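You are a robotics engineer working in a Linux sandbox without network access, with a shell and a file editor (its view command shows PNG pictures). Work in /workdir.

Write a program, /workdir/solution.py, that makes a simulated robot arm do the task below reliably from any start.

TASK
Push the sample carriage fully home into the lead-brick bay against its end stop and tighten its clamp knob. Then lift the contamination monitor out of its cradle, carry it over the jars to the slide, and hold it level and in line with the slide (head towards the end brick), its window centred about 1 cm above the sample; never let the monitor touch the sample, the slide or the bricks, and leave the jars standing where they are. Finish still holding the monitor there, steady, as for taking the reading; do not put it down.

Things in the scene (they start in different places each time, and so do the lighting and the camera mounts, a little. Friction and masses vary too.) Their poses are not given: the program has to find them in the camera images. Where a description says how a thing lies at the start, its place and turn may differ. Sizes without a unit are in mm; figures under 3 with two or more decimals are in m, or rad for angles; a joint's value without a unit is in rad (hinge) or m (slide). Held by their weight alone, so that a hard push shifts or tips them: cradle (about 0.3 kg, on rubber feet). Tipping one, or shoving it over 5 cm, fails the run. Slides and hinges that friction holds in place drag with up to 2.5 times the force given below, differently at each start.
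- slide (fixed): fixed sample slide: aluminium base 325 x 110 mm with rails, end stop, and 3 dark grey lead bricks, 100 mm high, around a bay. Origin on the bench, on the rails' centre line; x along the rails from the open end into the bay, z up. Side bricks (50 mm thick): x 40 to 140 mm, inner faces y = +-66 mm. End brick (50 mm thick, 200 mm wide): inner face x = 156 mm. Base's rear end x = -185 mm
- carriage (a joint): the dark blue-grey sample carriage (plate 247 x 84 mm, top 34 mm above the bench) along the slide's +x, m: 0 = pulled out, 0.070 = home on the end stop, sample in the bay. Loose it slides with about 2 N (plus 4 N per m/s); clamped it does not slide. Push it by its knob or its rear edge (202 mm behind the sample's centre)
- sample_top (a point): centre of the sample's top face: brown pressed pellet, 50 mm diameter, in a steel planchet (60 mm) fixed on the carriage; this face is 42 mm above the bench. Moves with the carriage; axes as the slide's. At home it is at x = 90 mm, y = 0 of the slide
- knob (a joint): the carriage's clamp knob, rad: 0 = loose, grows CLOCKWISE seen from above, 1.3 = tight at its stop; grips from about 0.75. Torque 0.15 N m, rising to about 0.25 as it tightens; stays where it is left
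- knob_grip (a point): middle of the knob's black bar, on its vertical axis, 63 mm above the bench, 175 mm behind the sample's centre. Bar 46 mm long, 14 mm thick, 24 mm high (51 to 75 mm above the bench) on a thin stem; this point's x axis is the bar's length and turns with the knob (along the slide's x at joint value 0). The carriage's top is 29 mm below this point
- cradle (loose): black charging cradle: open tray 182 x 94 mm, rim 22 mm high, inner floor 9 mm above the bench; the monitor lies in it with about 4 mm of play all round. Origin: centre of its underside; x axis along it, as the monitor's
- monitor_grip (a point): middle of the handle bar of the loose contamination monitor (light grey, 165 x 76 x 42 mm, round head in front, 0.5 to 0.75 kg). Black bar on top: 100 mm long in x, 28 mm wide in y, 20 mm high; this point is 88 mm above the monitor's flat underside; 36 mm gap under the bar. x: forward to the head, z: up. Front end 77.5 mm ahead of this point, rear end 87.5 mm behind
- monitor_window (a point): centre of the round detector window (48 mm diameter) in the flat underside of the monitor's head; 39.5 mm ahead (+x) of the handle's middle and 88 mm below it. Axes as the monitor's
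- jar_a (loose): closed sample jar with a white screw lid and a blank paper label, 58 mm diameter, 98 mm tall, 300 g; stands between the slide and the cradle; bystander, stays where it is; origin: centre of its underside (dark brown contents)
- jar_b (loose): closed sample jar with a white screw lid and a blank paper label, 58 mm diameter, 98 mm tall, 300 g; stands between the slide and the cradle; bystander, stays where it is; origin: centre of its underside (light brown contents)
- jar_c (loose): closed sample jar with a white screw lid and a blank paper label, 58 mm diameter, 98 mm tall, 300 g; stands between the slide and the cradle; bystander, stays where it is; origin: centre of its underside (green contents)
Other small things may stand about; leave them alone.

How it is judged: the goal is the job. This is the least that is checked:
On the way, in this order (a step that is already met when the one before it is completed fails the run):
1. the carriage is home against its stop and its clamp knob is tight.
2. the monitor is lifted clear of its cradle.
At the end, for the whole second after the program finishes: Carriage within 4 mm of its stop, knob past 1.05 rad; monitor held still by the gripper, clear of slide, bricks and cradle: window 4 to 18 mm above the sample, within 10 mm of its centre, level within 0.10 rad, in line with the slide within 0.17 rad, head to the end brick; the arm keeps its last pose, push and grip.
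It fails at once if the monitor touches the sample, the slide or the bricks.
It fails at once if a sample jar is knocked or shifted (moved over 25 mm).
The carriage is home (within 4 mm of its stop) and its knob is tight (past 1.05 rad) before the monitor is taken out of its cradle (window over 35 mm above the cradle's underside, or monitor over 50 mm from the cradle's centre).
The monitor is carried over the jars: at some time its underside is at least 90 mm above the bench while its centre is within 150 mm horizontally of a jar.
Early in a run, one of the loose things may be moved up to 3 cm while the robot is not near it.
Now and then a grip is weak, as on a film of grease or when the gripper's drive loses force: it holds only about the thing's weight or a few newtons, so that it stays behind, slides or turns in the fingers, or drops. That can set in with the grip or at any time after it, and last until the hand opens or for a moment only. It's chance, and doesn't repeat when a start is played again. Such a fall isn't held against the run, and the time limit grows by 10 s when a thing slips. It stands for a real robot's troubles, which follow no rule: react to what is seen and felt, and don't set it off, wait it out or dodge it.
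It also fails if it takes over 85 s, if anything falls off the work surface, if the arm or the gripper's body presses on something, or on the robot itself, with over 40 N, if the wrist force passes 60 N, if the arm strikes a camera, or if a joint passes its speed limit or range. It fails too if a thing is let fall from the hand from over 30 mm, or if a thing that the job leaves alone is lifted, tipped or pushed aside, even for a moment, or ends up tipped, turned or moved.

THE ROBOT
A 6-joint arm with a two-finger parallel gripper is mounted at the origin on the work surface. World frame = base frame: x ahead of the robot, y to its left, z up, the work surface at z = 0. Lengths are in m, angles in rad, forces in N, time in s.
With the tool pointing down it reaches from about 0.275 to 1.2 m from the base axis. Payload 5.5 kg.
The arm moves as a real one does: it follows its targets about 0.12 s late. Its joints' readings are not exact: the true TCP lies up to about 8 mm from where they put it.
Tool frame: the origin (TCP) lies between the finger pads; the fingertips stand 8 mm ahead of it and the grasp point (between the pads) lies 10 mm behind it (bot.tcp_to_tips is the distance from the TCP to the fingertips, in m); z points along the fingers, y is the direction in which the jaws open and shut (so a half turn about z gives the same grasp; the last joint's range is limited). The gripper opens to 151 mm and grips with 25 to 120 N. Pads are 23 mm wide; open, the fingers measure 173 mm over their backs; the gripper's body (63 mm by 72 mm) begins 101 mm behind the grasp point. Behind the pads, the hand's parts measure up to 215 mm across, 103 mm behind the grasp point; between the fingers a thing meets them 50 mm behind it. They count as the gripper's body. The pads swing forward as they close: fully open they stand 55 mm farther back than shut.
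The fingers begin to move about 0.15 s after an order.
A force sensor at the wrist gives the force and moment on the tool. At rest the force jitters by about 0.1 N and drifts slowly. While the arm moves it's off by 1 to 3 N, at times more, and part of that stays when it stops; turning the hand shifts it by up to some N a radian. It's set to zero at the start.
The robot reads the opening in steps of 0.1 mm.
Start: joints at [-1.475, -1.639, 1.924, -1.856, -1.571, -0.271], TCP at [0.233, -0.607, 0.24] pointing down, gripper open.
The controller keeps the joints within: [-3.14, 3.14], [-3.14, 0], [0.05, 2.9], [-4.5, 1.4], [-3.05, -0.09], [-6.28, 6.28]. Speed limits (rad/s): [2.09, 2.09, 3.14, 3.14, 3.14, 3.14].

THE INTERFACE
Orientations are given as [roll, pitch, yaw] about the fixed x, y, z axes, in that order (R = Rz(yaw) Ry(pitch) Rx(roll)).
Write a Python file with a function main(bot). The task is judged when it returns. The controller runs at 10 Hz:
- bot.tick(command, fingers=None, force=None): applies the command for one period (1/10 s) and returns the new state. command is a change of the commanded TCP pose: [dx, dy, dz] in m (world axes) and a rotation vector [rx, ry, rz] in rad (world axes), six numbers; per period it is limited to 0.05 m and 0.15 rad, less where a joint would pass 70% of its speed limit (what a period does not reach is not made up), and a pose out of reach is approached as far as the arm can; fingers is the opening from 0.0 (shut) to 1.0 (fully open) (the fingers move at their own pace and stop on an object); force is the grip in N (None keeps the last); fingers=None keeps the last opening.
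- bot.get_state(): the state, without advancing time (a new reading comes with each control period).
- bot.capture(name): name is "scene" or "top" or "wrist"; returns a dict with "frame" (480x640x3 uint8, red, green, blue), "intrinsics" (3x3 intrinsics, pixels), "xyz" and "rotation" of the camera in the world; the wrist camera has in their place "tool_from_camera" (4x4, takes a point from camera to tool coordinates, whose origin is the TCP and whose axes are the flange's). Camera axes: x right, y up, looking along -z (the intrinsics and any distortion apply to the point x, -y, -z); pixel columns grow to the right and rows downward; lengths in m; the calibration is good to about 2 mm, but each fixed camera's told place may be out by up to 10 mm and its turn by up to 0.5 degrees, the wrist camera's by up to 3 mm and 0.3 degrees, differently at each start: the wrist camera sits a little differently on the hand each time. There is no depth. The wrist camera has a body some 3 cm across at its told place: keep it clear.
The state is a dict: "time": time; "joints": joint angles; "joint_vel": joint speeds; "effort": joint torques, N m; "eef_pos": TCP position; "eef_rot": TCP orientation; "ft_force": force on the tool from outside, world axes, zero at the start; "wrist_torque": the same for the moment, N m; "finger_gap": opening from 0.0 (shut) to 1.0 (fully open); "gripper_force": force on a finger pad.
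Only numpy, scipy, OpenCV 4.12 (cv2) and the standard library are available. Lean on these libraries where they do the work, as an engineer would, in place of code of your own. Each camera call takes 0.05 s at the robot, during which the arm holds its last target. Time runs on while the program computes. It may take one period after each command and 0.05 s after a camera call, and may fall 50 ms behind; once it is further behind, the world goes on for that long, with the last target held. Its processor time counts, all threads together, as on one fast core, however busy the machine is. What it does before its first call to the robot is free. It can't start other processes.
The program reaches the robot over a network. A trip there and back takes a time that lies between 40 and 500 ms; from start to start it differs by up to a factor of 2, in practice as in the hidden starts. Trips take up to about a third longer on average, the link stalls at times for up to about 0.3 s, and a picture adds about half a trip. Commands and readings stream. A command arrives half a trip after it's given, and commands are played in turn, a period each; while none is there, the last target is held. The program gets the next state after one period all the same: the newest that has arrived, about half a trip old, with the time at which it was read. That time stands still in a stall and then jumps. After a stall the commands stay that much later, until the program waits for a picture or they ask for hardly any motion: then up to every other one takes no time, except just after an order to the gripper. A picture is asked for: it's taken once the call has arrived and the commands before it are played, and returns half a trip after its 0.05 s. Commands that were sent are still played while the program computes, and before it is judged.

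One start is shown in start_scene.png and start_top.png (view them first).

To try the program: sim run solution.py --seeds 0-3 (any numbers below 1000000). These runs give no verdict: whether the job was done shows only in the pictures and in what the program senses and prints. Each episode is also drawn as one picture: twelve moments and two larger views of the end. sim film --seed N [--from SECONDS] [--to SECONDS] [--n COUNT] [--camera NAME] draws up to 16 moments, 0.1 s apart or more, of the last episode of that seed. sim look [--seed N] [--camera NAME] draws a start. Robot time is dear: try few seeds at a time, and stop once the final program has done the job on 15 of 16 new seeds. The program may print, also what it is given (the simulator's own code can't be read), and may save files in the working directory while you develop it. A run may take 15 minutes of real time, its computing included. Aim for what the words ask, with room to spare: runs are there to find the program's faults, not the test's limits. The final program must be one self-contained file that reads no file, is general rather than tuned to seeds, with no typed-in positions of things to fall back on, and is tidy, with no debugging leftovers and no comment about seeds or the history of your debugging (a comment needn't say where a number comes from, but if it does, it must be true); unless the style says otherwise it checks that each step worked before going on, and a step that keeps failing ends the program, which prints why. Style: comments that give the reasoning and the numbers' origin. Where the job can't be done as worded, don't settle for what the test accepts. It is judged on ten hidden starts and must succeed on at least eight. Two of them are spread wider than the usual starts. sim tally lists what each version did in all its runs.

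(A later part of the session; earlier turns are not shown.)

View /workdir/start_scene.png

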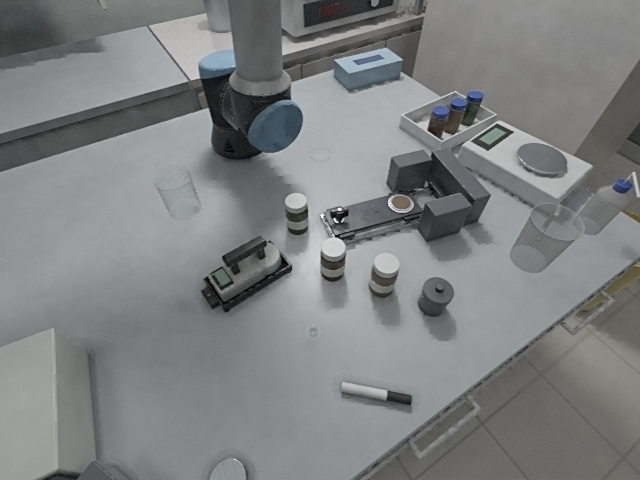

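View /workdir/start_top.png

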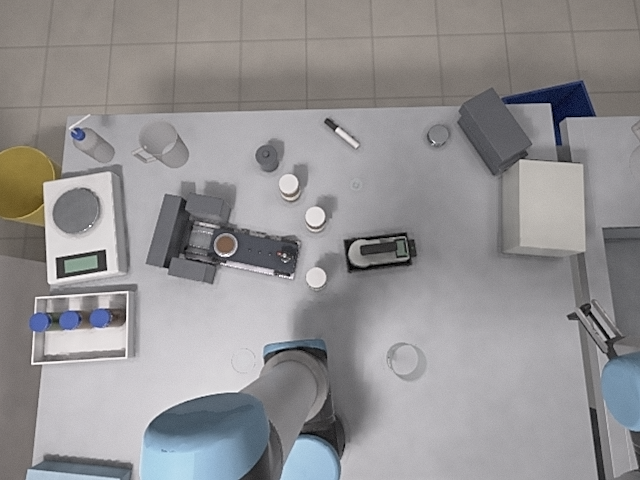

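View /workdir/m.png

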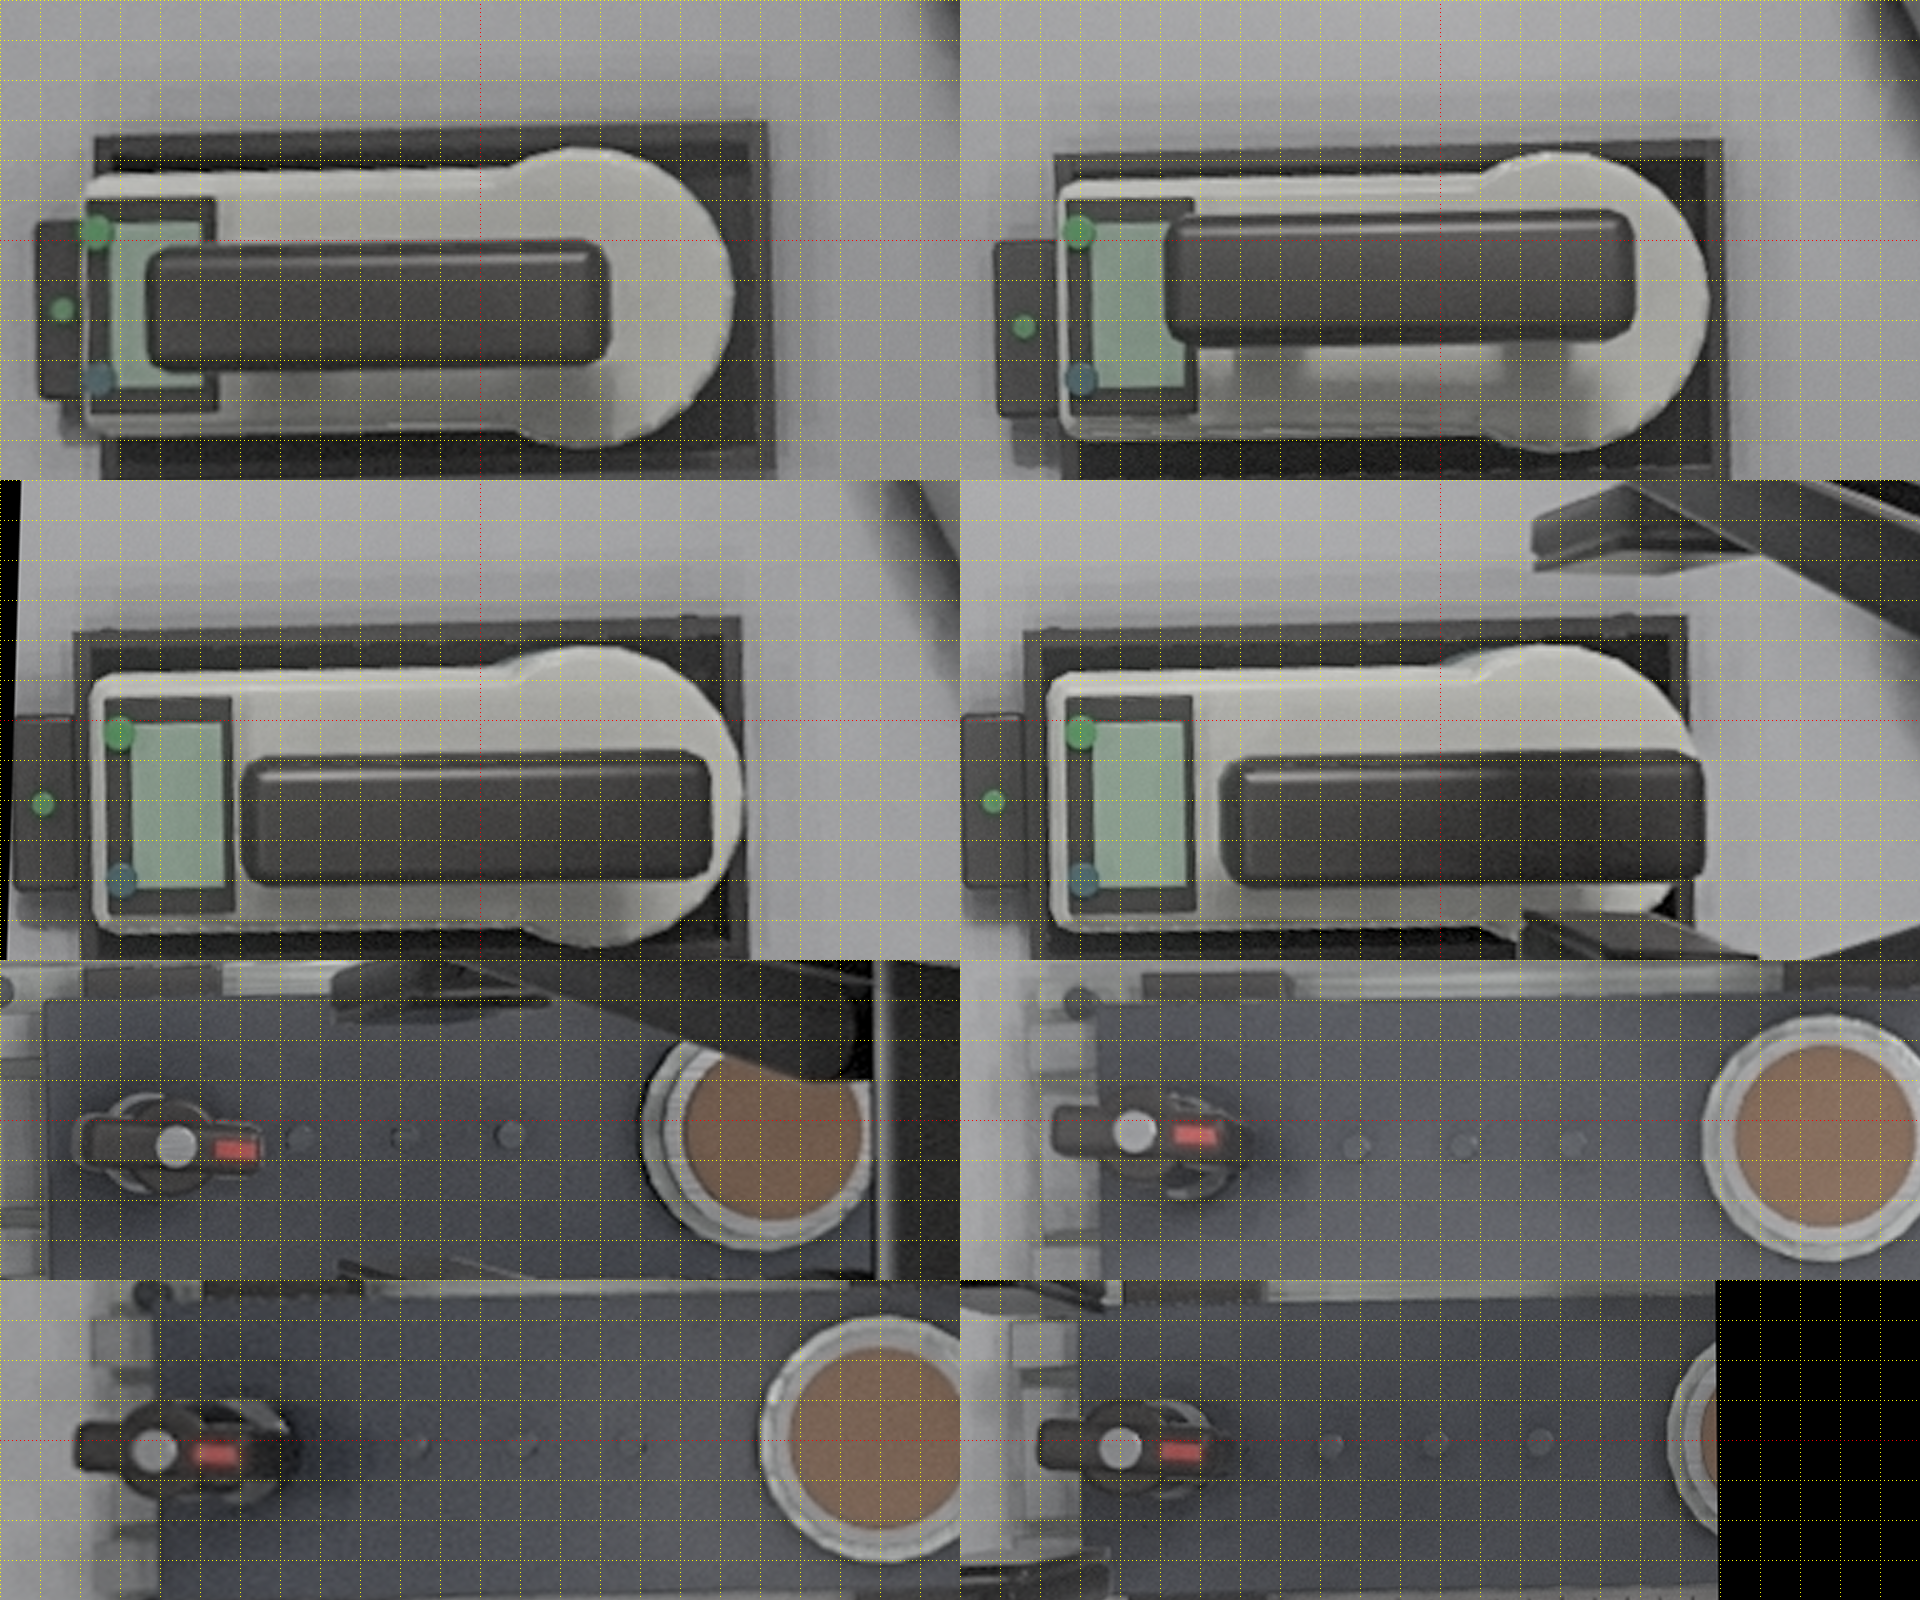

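```bash
cd /workdir; cat > vis.py <<'E'
from collections import namedtuple

import cv2
import numpy as np
from scipy.optimize import least_squares
from scipy.spatial.transform import Rotation

cv2.setNumThreads(1)  # all threads' processor time counts, so more of them gain nothing

# ---------------------------------------------------------------- geometry

UP = np.array([0.0, 0.0, 1.0])
FLIP = np.diag([1.0, -1.0, -1.0, 1.0])  # half a turn about x


def pose(xyz=(0, 0, 0), rotvec=(0, 0, 0)):
    T = np.eye(4)
    T[:3, :3] = cv2.Rodrigues(np.array(rotvec, float))[0]
    T[:3, 3] = xyz
    return T


def pose_rpy(xyz, rpy):
    return pose(xyz, Rotation.from_euler("xyz", rpy).as_rotvec())


def flat(x, y, z, yaw):
    return pose((x, y, z), (0, 0, yaw))


def apply(T, points):
    return np.asarray(points) @ T[:3, :3].T + T[:3, 3]


def yaw_of(T):
    return np.arctan2(T[1, 0], T[0, 0])


def tilt_of(T):
    return np.arccos(np.clip(T[2, 2], -1, 1))


def wrap(angle):
    return (angle + np.pi) % (2 * np.pi) - np.pi


inv = np.linalg.inv

# ---------------------------------------------------------------- models
# A model is a list of convex parts, the uppermost first. Sizes are in mm. They are the
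# task's, except those marked "measured", which were taken from wrist-camera pictures.
# `key` weighs R, G, B so that the part is brighter than what surrounds it; EITHER is for
# outlines whose contrast depends on the light, None for parts that only hide others.

Part = namedtuple("Part", "body corners rounding key")
LIGHT, DARK = (0.33, 0.33, 0.33), (-0.33, -0.33, -0.33)
REDDISH = (1.0, -0.5, -0.5)
EITHER = "either"


def box(body, xs, ys, zs, key, rounding=0.0):
    """A box with rounded edges, or a flat rectangle if zs holds a single height."""
    def inset(span):
        return span if len(span) == 1 else (span[0] + rounding, span[1] - rounding)
    corners = [(x, y, z) for x in inset(xs) for y in inset(ys) for z in inset(zs)]
    return Part(body, np.array(corners) / 1000, rounding / 1000, key)


def disc(body, x, y, z, radius, key, rounding=0.0):
    turn = np.linspace(0, 2 * np.pi, 32, endpoint=False)
    r = radius - rounding
    corners = np.c_[x + r * np.cos(turn), y + r * np.sin(turn), np.full(32, z - rounding)]
    return Part(body, corners / 1000, rounding / 1000, key)


# The carriage's frame lies on the bench under the sample's centre, the knob's under its axis.
SLIDE = [
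    box("slide", (40, 140), (66, 116), (100,), EITHER),
    box("slide", (40, 140), (-116, -66), (100,), EITHER),
    box("slide", (156, 206), (-100, 100), (100,), EITHER),
    box("slide", (40, 140), (66, 116), (0, 100), None),
    box("slide", (40, 140), (-116, -66), (0, 100), None),
    box("slide", (156, 206), (-100, 100), (0, 100), None),
    disc("knob", 0, 0, 76, 5.3, LIGHT),  # bright cap, measured
    box("knob", (10, 20), (-2.5, 2.5), (75.5,), REDDISH),  # red pointer, measured
    box("knob", (-23, 23), (-12, 12), (34, 75), None),
    disc("carriage", 0, 0, 42, 25, REDDISH),  # the sample
    box("carriage", (-202, 45), (-42, 42), (34,), DARK),
]
# The monitor's frame is its grip point. Roundings, display and the body's width are measured.
MONITOR = [
    box("monitor", (-50, 50), (-14, 14), (-10, 10), DARK, 4),  # handle
    disc("monitor", -80, 18.5, -43, 4, None),  # buttons
    disc("monitor", -80, -18.5, -43, 4, None),
    box("monitor", (-77.5, -54.5), (-20.5, 20.5), (-45,), LIGHT),  # display
    box("monitor", (-84, -52), (-27, 27), (-45,), DARK),  # its black frame
    box("monitor", (-87.5, 25), (-32, 32), (-66, -46), LIGHT, 4),  # body
    disc("monitor", 39.5, 0, -46, 38, LIGHT, 3),  # head
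]
CRADLE = [box("cradle", (-91, 91), (-47, 47), (22,), DARK)]


def patch(xs, ys, z, colour, step):
    """Points (x, y, z in mm, R, G, B) that cover a rectangle of roughly known colour."""
    def spread(span):
        return np.linspace(*span, int(abs(span[1] - span[0]) / step) + 1)
    return [(x, y, z, *colour) for x in spread(xs) for y in spread(ys)]


def ring(x, z, radius, colour, count, arc=np.pi):
    return [(x + radius * np.cos(a), radius * np.sin(a), z, *colour)
            for a in np.linspace(-arc, arc, count, endpoint=arc < np.pi)]


# For the first, rough search each thing is a cloud of coloured points, z above the bench.
# The colours are read from pictures; only their contrast matters, as the score is a correlation.
BENCH, BLACK, PALE = (175, 175, 178), (50, 50, 50), (190, 192, 185)
CARRIAGE_LOOK = np.array(
    ring(0, 42, 8, (150, 105, 80), 8) + ring(0, 42, 18, (150, 105, 80), 16)
    + ring(0, 42, 29, (185, 185, 185), 16)
    + patch((-150, -45), (-32, 32), 34, (70, 72, 85), 15)
    + patch((-180, -30), (-72, -72), 0, BENCH, 15) + patch((-180, -30), (72, 72), 0, BENCH, 15))
MONITOR_LOOK = np.array(
    patch((-42, 42), (-8, 8), 107, BLACK, 8)
    + patch((-40, 20), (-25, -25), 51, PALE, 8) + patch((-40, 20), (25, 25), 51, PALE, 8)
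    + ring(39.5, 51, 31, PALE, 15, arc=1.9)
    + patch((-73, -60), (-15, 15), 52, (130, 165, 140), 6))
CRADLE_LOOK = np.array(
    patch((-88, 80), (-42, -42), 22, BLACK, 14) + patch((-88, 80), (42, 42), 22, BLACK, 14)
    + patch((83, 83), (-30, 30), 22, BLACK, 14))
JAR_LOOK = np.array(
    ring(0, 98, 10, (235, 235, 230), 6) + ring(0, 98, 22, (235, 235, 230), 12)
    + ring(0, 98, 36, (150, 150, 150), 18))

# ---------------------------------------------------------------- vision


class View:
    """A picture and the camera that took it (camera axes as OpenCV's)."""

    def __init__(self, shot, camera, hidden=None):
        self.image = shot["frame"].astype(np.float32)
        self.K = np.asarray(shot["intrinsics"])
        self.from_world = inv(camera @ FLIP)
        self.hidden = np.zeros(self.image.shape[:2], np.uint8)
        for corners in hidden or ():
            hull = cv2.convexHull(self.project(corners)[0].astype(np.int32))
            cv2.fillConvexPoly(self.hidden, hull, 1)

    def project(self, points):
        """Pixels of world points, and the pixels per metre at each."""
        p = apply(self.from_world, points) @ self.K.T
        return p[..., :2] / p[..., 2:], self.K[0, 0] / p[..., 2]

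    def sample(self, pixels):
        return cv2.remap(self.image, pixels.astype(np.float32), None, cv2.INTER_LINEAR,
                         borderMode=cv2.BORDER_REPLICATE)


def search(view, look, xs, ys, cell, yaws, floor=0.0):
    """Correlate a look with the picture for every place of a grid and every yaw.

    The picture is resampled once for each height in the look, which takes care of parallax.
    Returns the best score of each cell, and its (x, y, yaw).
    """
    def features(rgb):  # brightness, and two colour differences, tripled as they are faint
        mix = [[1 / 3, 3, -1.5], [1 / 3, 0, 3], [1 / 3, -3, -1.5]]
        return rgb.astype(np.float32) @ np.array(mix, np.float32)

    points, colours = look[:, :3] / 1000, features(look[:, 3:])
    colours -= colours.mean(0)
    pad = int(np.hypot(points[:, 0], points[:, 1]).max() / cell) + 2
    nx, ny = int((xs[1] - xs[0]) / cell) + 1, int((ys[1] - ys[0]) / cell) + 1
    X, Y = np.meshgrid(xs[0] + cell * np.arange(-pad, nx + pad),
                       ys[0] + cell * np.arange(-pad, ny + pad), indexing="ij")
    layers = {}
    for z in set(points[:, 2]):
        f = features(view.sample(view.project(np.dstack([X, Y, X * 0 + z + floor]))[0]))
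        layers[z] = np.dstack([f, (f * f).sum(2)])  # the fourth channel serves the variance
    shades, shade_of = np.unique(colours, axis=0, return_inverse=True)
    scores = []
    for yaw in yaws:
        shifts = np.rint(apply(flat(0, 0, 0, yaw), points)[:, :2] / cell).astype(int) + pad
        sums = np.zeros((len(shades), nx, ny, 4), np.float32)
        for (i, j), z, shade in zip(shifts, points[:, 2], shade_of.ravel()):
            sums[shade] += layers[z][i:i + nx, j:j + ny]
        total = sums.sum(0)
        spread = total[..., 3] - (total[..., :3] ** 2).sum(2) / len(points)
        match = sum(s[..., :3] @ shade for s, shade in zip(sums, shades))
        # The added noise floor of 12 grey levels keeps faint look-alikes from scoring well.
        scores.append(match / np.sqrt((spread + 12 ** 2 * len(points)) * (colours ** 2).sum()))
    inner = np.s_[pad:pad + nx, pad:pad + ny]
    return np.max(scores, 0), np.dstack([X[inner], Y[inner], yaws[np.argmax(scores, 0)]])


def best_match(*args, **kwargs):
    score, where = search(*args, **kwargs)
    peak = np.unravel_index(score.argmax(), score.shape)
    return score[peak], where[peak]


def find_edges(view, parts, frames, reach):
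    """Pair points on the parts' visible outlines with the picture's edges within `reach` px.

    Returns (part, points in its frame, outward normals, edge pixels) for each part, and the
    number of outline points that were looked for.
    """
    covered = view.hidden.copy()
    steps = np.arange(-reach - 1, reach + 1.01, 0.5)
    pairs, sought = [], 0
    for part in parts:
        pixels, scale = view.project(apply(frames[part.body], part.corners))
        order = cv2.convexHull(pixels.astype(np.float32), returnPoints=False).ravel()
        margin = part.rounding * scale.mean()
        points, normals = [], []
        for a, b in zip(order, np.roll(order, -1)):
            side = pixels[b] - pixels[a]
            length = np.hypot(*side)
            count = int(np.clip(length / 4, 1, 30))  # capped, so long sides don't drown the rest
            along = (np.arange(count)[:, None] + 0.5) / count
            points.append(part.corners[a] * (1 - along) + part.corners[b] * along)
            normals.append(np.tile([side[1], -side[0]], (count, 1)) / max(length, 1e-6))
        points, normals = np.vstack(points), np.vstack(normals)
        at = view.project(apply(frames[part.body], points))[0] + margin * normals
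        seen = np.all((at > 4) & (at < np.array(covered.shape[::-1]) - 5), axis=1)
        seen[seen] = covered[at[seen, 1].astype(int), at[seen, 0].astype(int)] == 0
        outline = pixels[order].round().astype(np.int32)
        cv2.fillConvexPoly(covered, outline, 1)
        cv2.polylines(covered, [outline], True, 1, int(2 * margin) + 4)
        if part.key is None or not seen.any():
            continue
        points, normals, at = points[seen], normals[seen], at[seen]
        across = view.sample(at[:, None] + steps[:, None] * normals[:, None])
        level = across @ np.array(LIGHT if part.key is EITHER else part.key)
        drop = level[:, :-4] - level[:, 4:]  # over 2 px, outwards
        if part.key is EITHER:
            drop = np.abs(drop)
        offsets = steps[2:-2]
        # Of two edges alike the nearer wins; a parabola then places it between the samples.
        k = np.argmax(drop[:, 1:-1] * (1 - 0.5 * (offsets[1:-1] / reach) ** 2), axis=1) + 1
        before, peak, after = (drop[np.arange(len(k)), k + d] for d in (-1, 0, 1))
        shift = 0.5 * (before - after) / np.minimum(before - 2 * peak + after, -1e-3)
        found = (peak > 8) & (np.abs(shift) < 1)  # 8 grey levels is well above the noise
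        edge = at + (offsets[k] + 0.5 * shift)[:, None] * normals
        pairs.append((part, points[found], normals[found], edge[found]))
        sought += len(points)
    return pairs, sought


def edge_errors(view, pairs, frames):
    errors = [np.zeros(0)]
    for part, points, normals, edge in pairs:
        pixels, scale = view.project(apply(frames[part.body], points))
        errors.append(((pixels - edge) * normals).sum(1) + part.rounding * scale)
    return np.concatenate(errors)


def fit(view, parts, frames_of, start, spread, reaches=(12, 8, 5, 3, 2.5)):
    """Adjust the parameters until the outlines lie on the picture's edges.

    frames_of(parameters) gives each body's pose; `spread` says how far each parameter can be
    from `start`. Returns the parameters and the share of the outline that is matched to 1 px.
    """
    start, spread = np.array(start, float), np.array(spread, float)
    x = np.zeros(len(start))
    for reach in reaches:
        pairs, sought = find_edges(view, parts, frames_of(start + x * spread), reach)

        def residuals(x):
            # A Cauchy loss on the edges alone lets wrong pairs go, but never the prior.
            e = edge_errors(view, pairs, frames_of(start + x * spread)) / (reach / 4)
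            return np.r_[np.sign(e) * np.sqrt(np.log1p(e * e)), x]

        x = least_squares(residuals, x, max_nfev=8, ftol=1e-3, xtol=1e-3).x
    errors = edge_errors(view, pairs, frames_of(start + x * spread))
    return start + x * spread, np.sum(np.abs(errors) < 1) / max(sought, 60)


def slide_frames(p):
    """p: the slide's x, y, z and yaw, the carriage's travel, the knob's turn."""
    slide = flat(*p[:4])
    carriage = slide @ pose((0.020 + p[4], 0, 0))  # 70 mm of travel bring the sample to x = 90
    return {"slide": slide, "carriage": carriage, "knob": carriage @ flat(-0.175, 0, 0, -p[5])}
E
cat > t1.py <<'E'
from vis import *
import pickle,glob,time
np.set_printoptions(precision=3,suppress=True)
top=pickle.load(open('d/probe.pkl','rb'))['top']
ims=[]
for i in list(range(1,13))+list(range(15,51)):
    im=cv2.imread(f'pics/look_{i}.png'); top['frame']=im[...,::-1].copy()
    v=View(top,pose_rpy(top['xyz'],top['rotation']))
    t=time.process_time(); o=[]
    for look in (CARRIAGE_LOOK,np.vstack([MONITOR_LOOK,CRADLE_LOOK]),MONITOR_LOOK,JAR_LOOK):
        sc,wh=search(v,look,(.25,.85),(-.55,.55),.005,np.arange(0,6.28,.13) if look is not JAR_LOOK else np.zeros(1))
        for k in range(3 if look is JAR_LOOK else 1):
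            pk=np.unravel_index(sc.argmax(),sc.shape); w=wh[pk]; s=sc[pk]
            sc[np.hypot(*(wh[...,:2]-w[:2]).transpose(2,0,1))<.05]=0
            z=.04 if look is not JAR_LOOK else .098
            u=v.project(np.array([[w[0],w[1],z],[w[0]+.06*np.cos(w[2]),w[1]+.06*np.sin(w[2]),z]]))[0].astype(int)
            if look is JAR_LOOK: cv2.circle(im,u[0],3,(255,0,0),-1)
            else: cv2.arrowedLine(im,u[0],u[1],(0,0,255) if look is not MONITOR_LOOK else (0,255,0),2)
        o.append(f'{s:.2f}/{sc.max():.2f} {w}')
    print(i,*o,round(time.process_time()-t,2)); ims.append(im[110:350,100:520])
cv2.imwrite('m.png',np.vstack([np.hstack(ims[i:i+6]) for i in range(0,48,6)]))
E
python3 t1.py
```

View /workdir/m.png

```text
1 0.92/0.39 [0.505 0.2   1.3  ] 0.86/0.41 [ 0.455 -0.17   2.08 ] 0.86/0.60 [ 0.455 -0.17   2.21 ] 0.80/0.61 [ 0.675 -0.025  0.   ] 0.69
2 0.94/0.45 [ 0.58  -0.195  1.82 ] 0.81/0.38 [0.515 0.345 1.3  ] 0.82/0.58 [0.515 0.345 1.3  ] 0.74/0.69 [0.675 0.025 0.   ] 0.69
3 0.88/0.38 [0.5  0.23 1.3 ] 0.70/0.46 [ 0.54  -0.325  0.65 ] 0.70/0.60 [ 0.545 -0.32   0.65 ] 0.77/0.70 [0.625 0.015 0.   ] 0.73
4 0.91/0.46 [ 0.46  -0.175  1.56 ] 0.75/0.43 [0.43  0.315 1.3  ] 0.77/0.63 [0.43  0.315 1.3  ] 0.74/0.66 [0.625 0.025 0.   ] 0.73
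5 0.91/0.45 [0.64  0.175 1.3  ] 0.69/0.51 [ 0.625 -0.205  1.17 ] 0.69/0.62 [ 0.625 -0.205  1.17 ] 0.79/0.63 [ 0.69 -0.04  0.  ] 0.71
6 0.93/0.43 [ 0.585 -0.265  1.43 ] 0.77/0.38 [0.565 0.29  0.91 ] 0.82/0.60 [0.565 0.29  0.91 ] 0.79/0.57 [0.64 0.04 0.  ] 0.69
7 0.90/0.42 [0.645 0.23  1.56 ] 0.83/0.41 [ 0.505 -0.195  1.43 ] 0.82/0.67 [ 0.505 -0.195  1.43 ] 0.75/0.59 [0.44 0.08 0.  ] 0.68
8 0.92/0.41 [ 0.575 -0.285  1.3  ] 0.73/0.52 [0.48  0.295 1.95 ] 0.80/0.61 [0.48  0.295 1.82 ] 0.75/0.73 [ 0.57 -0.2   0.  ] 0.57
9 0.92/0.52 [0.525 0.33  1.69 ] 0.77/0.39 [ 0.545 -0.32   1.3  ] 0.77/0.61 [ 0.545 -0.32   1.3  ] 0.85/0.65 [0.45  0.005 0.   ] 0.57
10 0.93/0.46 [ 0.605 -0.17   1.69 ] 0.74/0.38 [0.565 0.2   1.69 ] 0.75/0.67 [0.565 0.205 1.69 ] 0.74/0.61 [0.51  0.035 0.   ] 0.59
11 0.90/0.42 [0.63  0.205 1.43 ] 0.78/0.37 [ 0.525 -0.26   1.82 ] 0.80/0.56 [ 0.525 -0.26   1.82 ] 0.83/0.70 [0.46  0.025 0.   ] 0.58
12 0.90/0.49 [0.545 0.165 1.3  ] 0.71/0.45 [ 0.55 -0.31  0.78] 0.72/0.61 [ 0.545 -0.305  0.78 ] 0.73/0.61 [ 0.325 -0.12   0.   ] 0.59
15 0.90/0.44 [ 0.535 -0.16   1.43 ] 0.78/0.36 [0.54  0.355 1.17 ] 0.79/0.55 [0.545 0.355 1.17 ] 0.78/0.65 [ 0.725 -0.045  0.   ] 0.6
16 0.91/0.40 [ 0.515 -0.125  1.43 ] 0.68/0.40 [0.59 0.34 1.3 ] 0.63/0.60 [0.59 0.34 1.3 ] 0.78/0.64 [ 0.7   -0.005  0.   ] 0.62
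17 0.90/0.43 [ 0.505 -0.235  1.69 ] 0.69/0.43 [0.62  0.315 2.21 ] 0.67/0.60 [0.62  0.315 2.21 ] 0.76/0.74 [0.29 0.51 0.  ] 0.61
18 0.86/0.43 [0.585 0.265 1.3  ] 0.75/0.51 [ 0.435 -0.235  1.3  ] 0.71/0.58 [ 0.43  -0.235  1.3  ] 0.80/0.74 [ 0.475 -0.04   0.   ] 0.62
19 0.88/0.45 [ 0.435 -0.27   1.43 ] 0.70/0.47 [0.56 0.31 2.21] 0.68/0.60 [0.565 0.315 2.08 ] 0.83/0.64 [ 0.6  -0.02  0.  ] 0.68
20 0.90/0.49 [0.655 0.245 1.43 ] 0.77/0.48 [ 0.425 -0.34   1.56 ] 0.79/0.55 [ 0.425 -0.34   1.56 ] 0.75/0.64 [ 0.655 -0.065  0.   ] 0.59
21 0.91/0.44 [ 0.56  -0.305  1.43 ] 0.80/0.50 [0.595 0.195 1.3  ] 0.84/0.63 [0.595 0.19  1.3  ] 0.72/0.63 [0.495 0.02  0.   ] 0.58
22 0.87/0.42 [ 0.43  -0.165  1.3  ] 0.85/0.38 [0.415 0.2   1.82 ] 0.88/0.59 [0.415 0.2   1.82 ] 0.80/0.63 [0.665 0.02  0.   ] 0.71
23 0.83/0.43 [ 0.49  -0.245  1.69 ] 0.71/0.38 [0.635 0.23  1.82 ] 0.73/0.56 [0.635 0.23  1.82 ] 0.87/0.64 [ 0.685 -0.005  0.   ] 0.68
24 0.86/0.40 [0.59  0.215 1.3  ] 0.62/0.40 [ 0.61  -0.295  1.3  ] 0.65/0.63 [ 0.61  -0.295  1.3  ] 0.72/0.64 [ 0.44  -0.035  0.   ] 0.68
25 0.91/0.40 [ 0.45 -0.19  1.56] 0.57/0.41 [0.655 0.265 1.82 ] 0.62/0.60 [ 0.445 -0.075  3.25 ] 0.74/0.65 [ 0.675 -0.175  0.   ] 0.6
26 0.89/0.49 [0.565 0.255 1.3  ] 0.63/0.45 [ 0.625 -0.29   0.91 ] 0.66/0.62 [ 0.625 -0.285  0.91 ] 0.77/0.73 [0.66  0.005 0.   ] 0.63
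27 0.90/0.43 [ 0.48 -0.31  1.56] 0.57/0.47 [0.45 0.34 1.56] 0.66/0.61 [0.445 0.55  4.81 ] 0.80/0.66 [ 0.435 -0.035  0.   ] 0.58
28 0.87/0.43 [0.51 0.21 1.43] 0.73/0.49 [ 0.46  -0.365  1.82 ] 0.72/0.61 [ 0.46  -0.365  1.82 ] 0.70/0.67 [ 0.8  -0.27  0.  ] 0.6
29 0.91/0.40 [0.655 0.3   1.69 ] 0.71/0.50 [ 0.63  -0.235  1.17 ] 0.73/0.64 [ 0.63  -0.235  1.17 ] 0.81/0.77 [ 0.415 -0.015  0.   ] 0.59
30 0.92/0.54 [ 0.485 -0.205  1.43 ] 0.80/0.52 [0.485 0.145 1.17 ] 0.86/0.60 [0.485 0.145 1.17 ] 0.70/0.66 [0.61 0.09 0.  ] 0.59
31 0.88/0.43 [0.53 0.24 1.3 ] 0.87/0.51 [ 0.555 -0.215  2.47 ] 0.87/0.57 [ 0.555 -0.215  2.47 ] 0.67/0.66 [ 0.52 -0.06  0.  ] 0.6
32 0.87/0.38 [0.485 0.22  1.43 ] 0.78/0.50 [ 0.535 -0.245  1.43 ] 0.80/0.60 [ 0.535 -0.245  1.43 ] 0.78/0.69 [ 0.655 -0.005  0.   ] 0.59
33 0.88/0.50 [0.475 0.285 1.56 ] 0.70/0.41 [ 0.62 -0.16  1.3 ] 0.74/0.65 [ 0.62 -0.16  1.3 ] 0.77/0.59 [ 0.68 -0.02  0.  ] 0.81
34 0.92/0.43 [ 0.45 -0.29  1.69] 0.81/0.39 [0.49 0.19 1.43] 0.88/0.58 [0.49 0.19 1.43] 0.81/0.75 [ 0.45  -0.205  0.   ] 0.77
35 0.92/0.52 [ 0.635 -0.235  1.43 ] 0.73/0.41 [0.545 0.22  1.69 ] 0.74/0.64 [0.545 0.22  1.69 ] 0.68/0.59 [ 0.62  -0.035  0.   ] 0.76
36 0.89/0.39 [ 0.45 -0.32  1.43] 0.81/0.40 [0.6   0.315 1.3  ] 0.83/0.61 [0.6   0.315 1.3  ] 0.80/0.70 [0.695 0.01  0.   ] 0.69
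37 0.88/0.42 [0.495 0.305 1.56 ] 0.77/0.48 [ 0.435 -0.365  1.95 ] 0.73/0.60 [ 0.435 -0.365  1.95 ] 0.80/0.76 [ 0.8  -0.32  0.  ] 0.58
38 0.94/0.41 [ 0.41  -0.325  1.82 ] 0.66/0.40 [0.53 0.27 2.21] 0.70/0.60 [0.53  0.275 2.34 ] 0.72/0.69 [ 0.615 -0.03   0.   ] 0.58
39 0.89/0.51 [0.49 0.33 1.43] 0.71/0.40 [ 0.535 -0.21   1.82 ] 0.72/0.60 [ 0.53  -0.205  1.82 ] 0.71/0.68 [0.69  0.025 0.   ] 0.64
40 0.93/0.42 [ 0.415 -0.23   1.69 ] 0.83/0.45 [0.59  0.145 0.78 ] 0.84/0.63 [0.59  0.145 0.65 ] 0.73/0.60 [0.385 0.025 0.   ] 0.62
41 0.90/0.53 [0.495 0.175 1.56 ] 0.71/0.50 [ 0.48  -0.375  1.17 ] 0.74/0.59 [ 0.48  -0.375  1.17 ] 0.72/0.69 [ 0.515 -0.11   0.   ] 0.62
42 0.84/0.43 [ 0.48  -0.175  1.43 ] 0.79/0.45 [0.435 0.19  1.56 ] 0.79/0.61 [0.435 0.19  1.56 ] 0.78/0.74 [ 0.66 -0.01  0.  ] 0.6
43 0.90/0.41 [ 0.555 -0.23   1.43 ] 0.74/0.47 [0.5   0.215 1.04 ] 0.76/0.62 [0.5   0.215 1.04 ] 0.78/0.60 [0.6  0.09 0.  ] 0.59
44 0.90/0.42 [0.665 0.285 1.69 ] 0.66/0.42 [ 0.59 -0.19  1.56] 0.69/0.58 [ 0.585 -0.19   1.56 ] 0.84/0.76 [0.605 0.005 0.   ] 0.6
45 0.89/0.42 [0.495 0.21  1.56 ] 0.79/0.42 [ 0.45 -0.19  1.56] 0.82/0.60 [ 0.45 -0.19  1.56] 0.71/0.70 [0.66 0.05 0.  ] 0.58
46 0.93/0.49 [0.63 0.23 1.69] 0.78/0.44 [ 0.52 -0.27  1.04] 0.77/0.61 [ 0.52 -0.27  1.04] 0.80/0.68 [ 0.55 -0.03  0.  ] 0.6
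47 0.90/0.43 [0.405 0.25  1.82 ] 0.77/0.47 [ 0.59  -0.245  1.69 ] 0.80/0.61 [ 0.59  -0.245  1.69 ] 0.73/0.71 [ 0.685 -0.04   0.   ] 0.58
48 0.92/0.44 [0.52 0.26 1.69] 0.81/0.47 [ 0.585 -0.2    1.69 ] 0.82/0.68 [ 0.585 -0.2    1.69 ] 0.82/0.71 [ 0.63 -0.03  0.  ] 0.59
49 0.92/0.41 [0.5   0.165 1.69 ] 0.78/0.42 [ 0.59 -0.36  1.82] 0.79/0.70 [ 0.585 -0.36   1.82 ] 0.65/0.63 [0.725 0.55  0.   ] 0.59
50 0.87/0.40 [0.58  0.255 1.3  ] 0.88/0.45 [ 0.48 -0.22  1.95] 0.90/0.58 [ 0.48 -0.22  1.95] 0.66/0.59 [0.715 0.01  0.   ] 0.59
```

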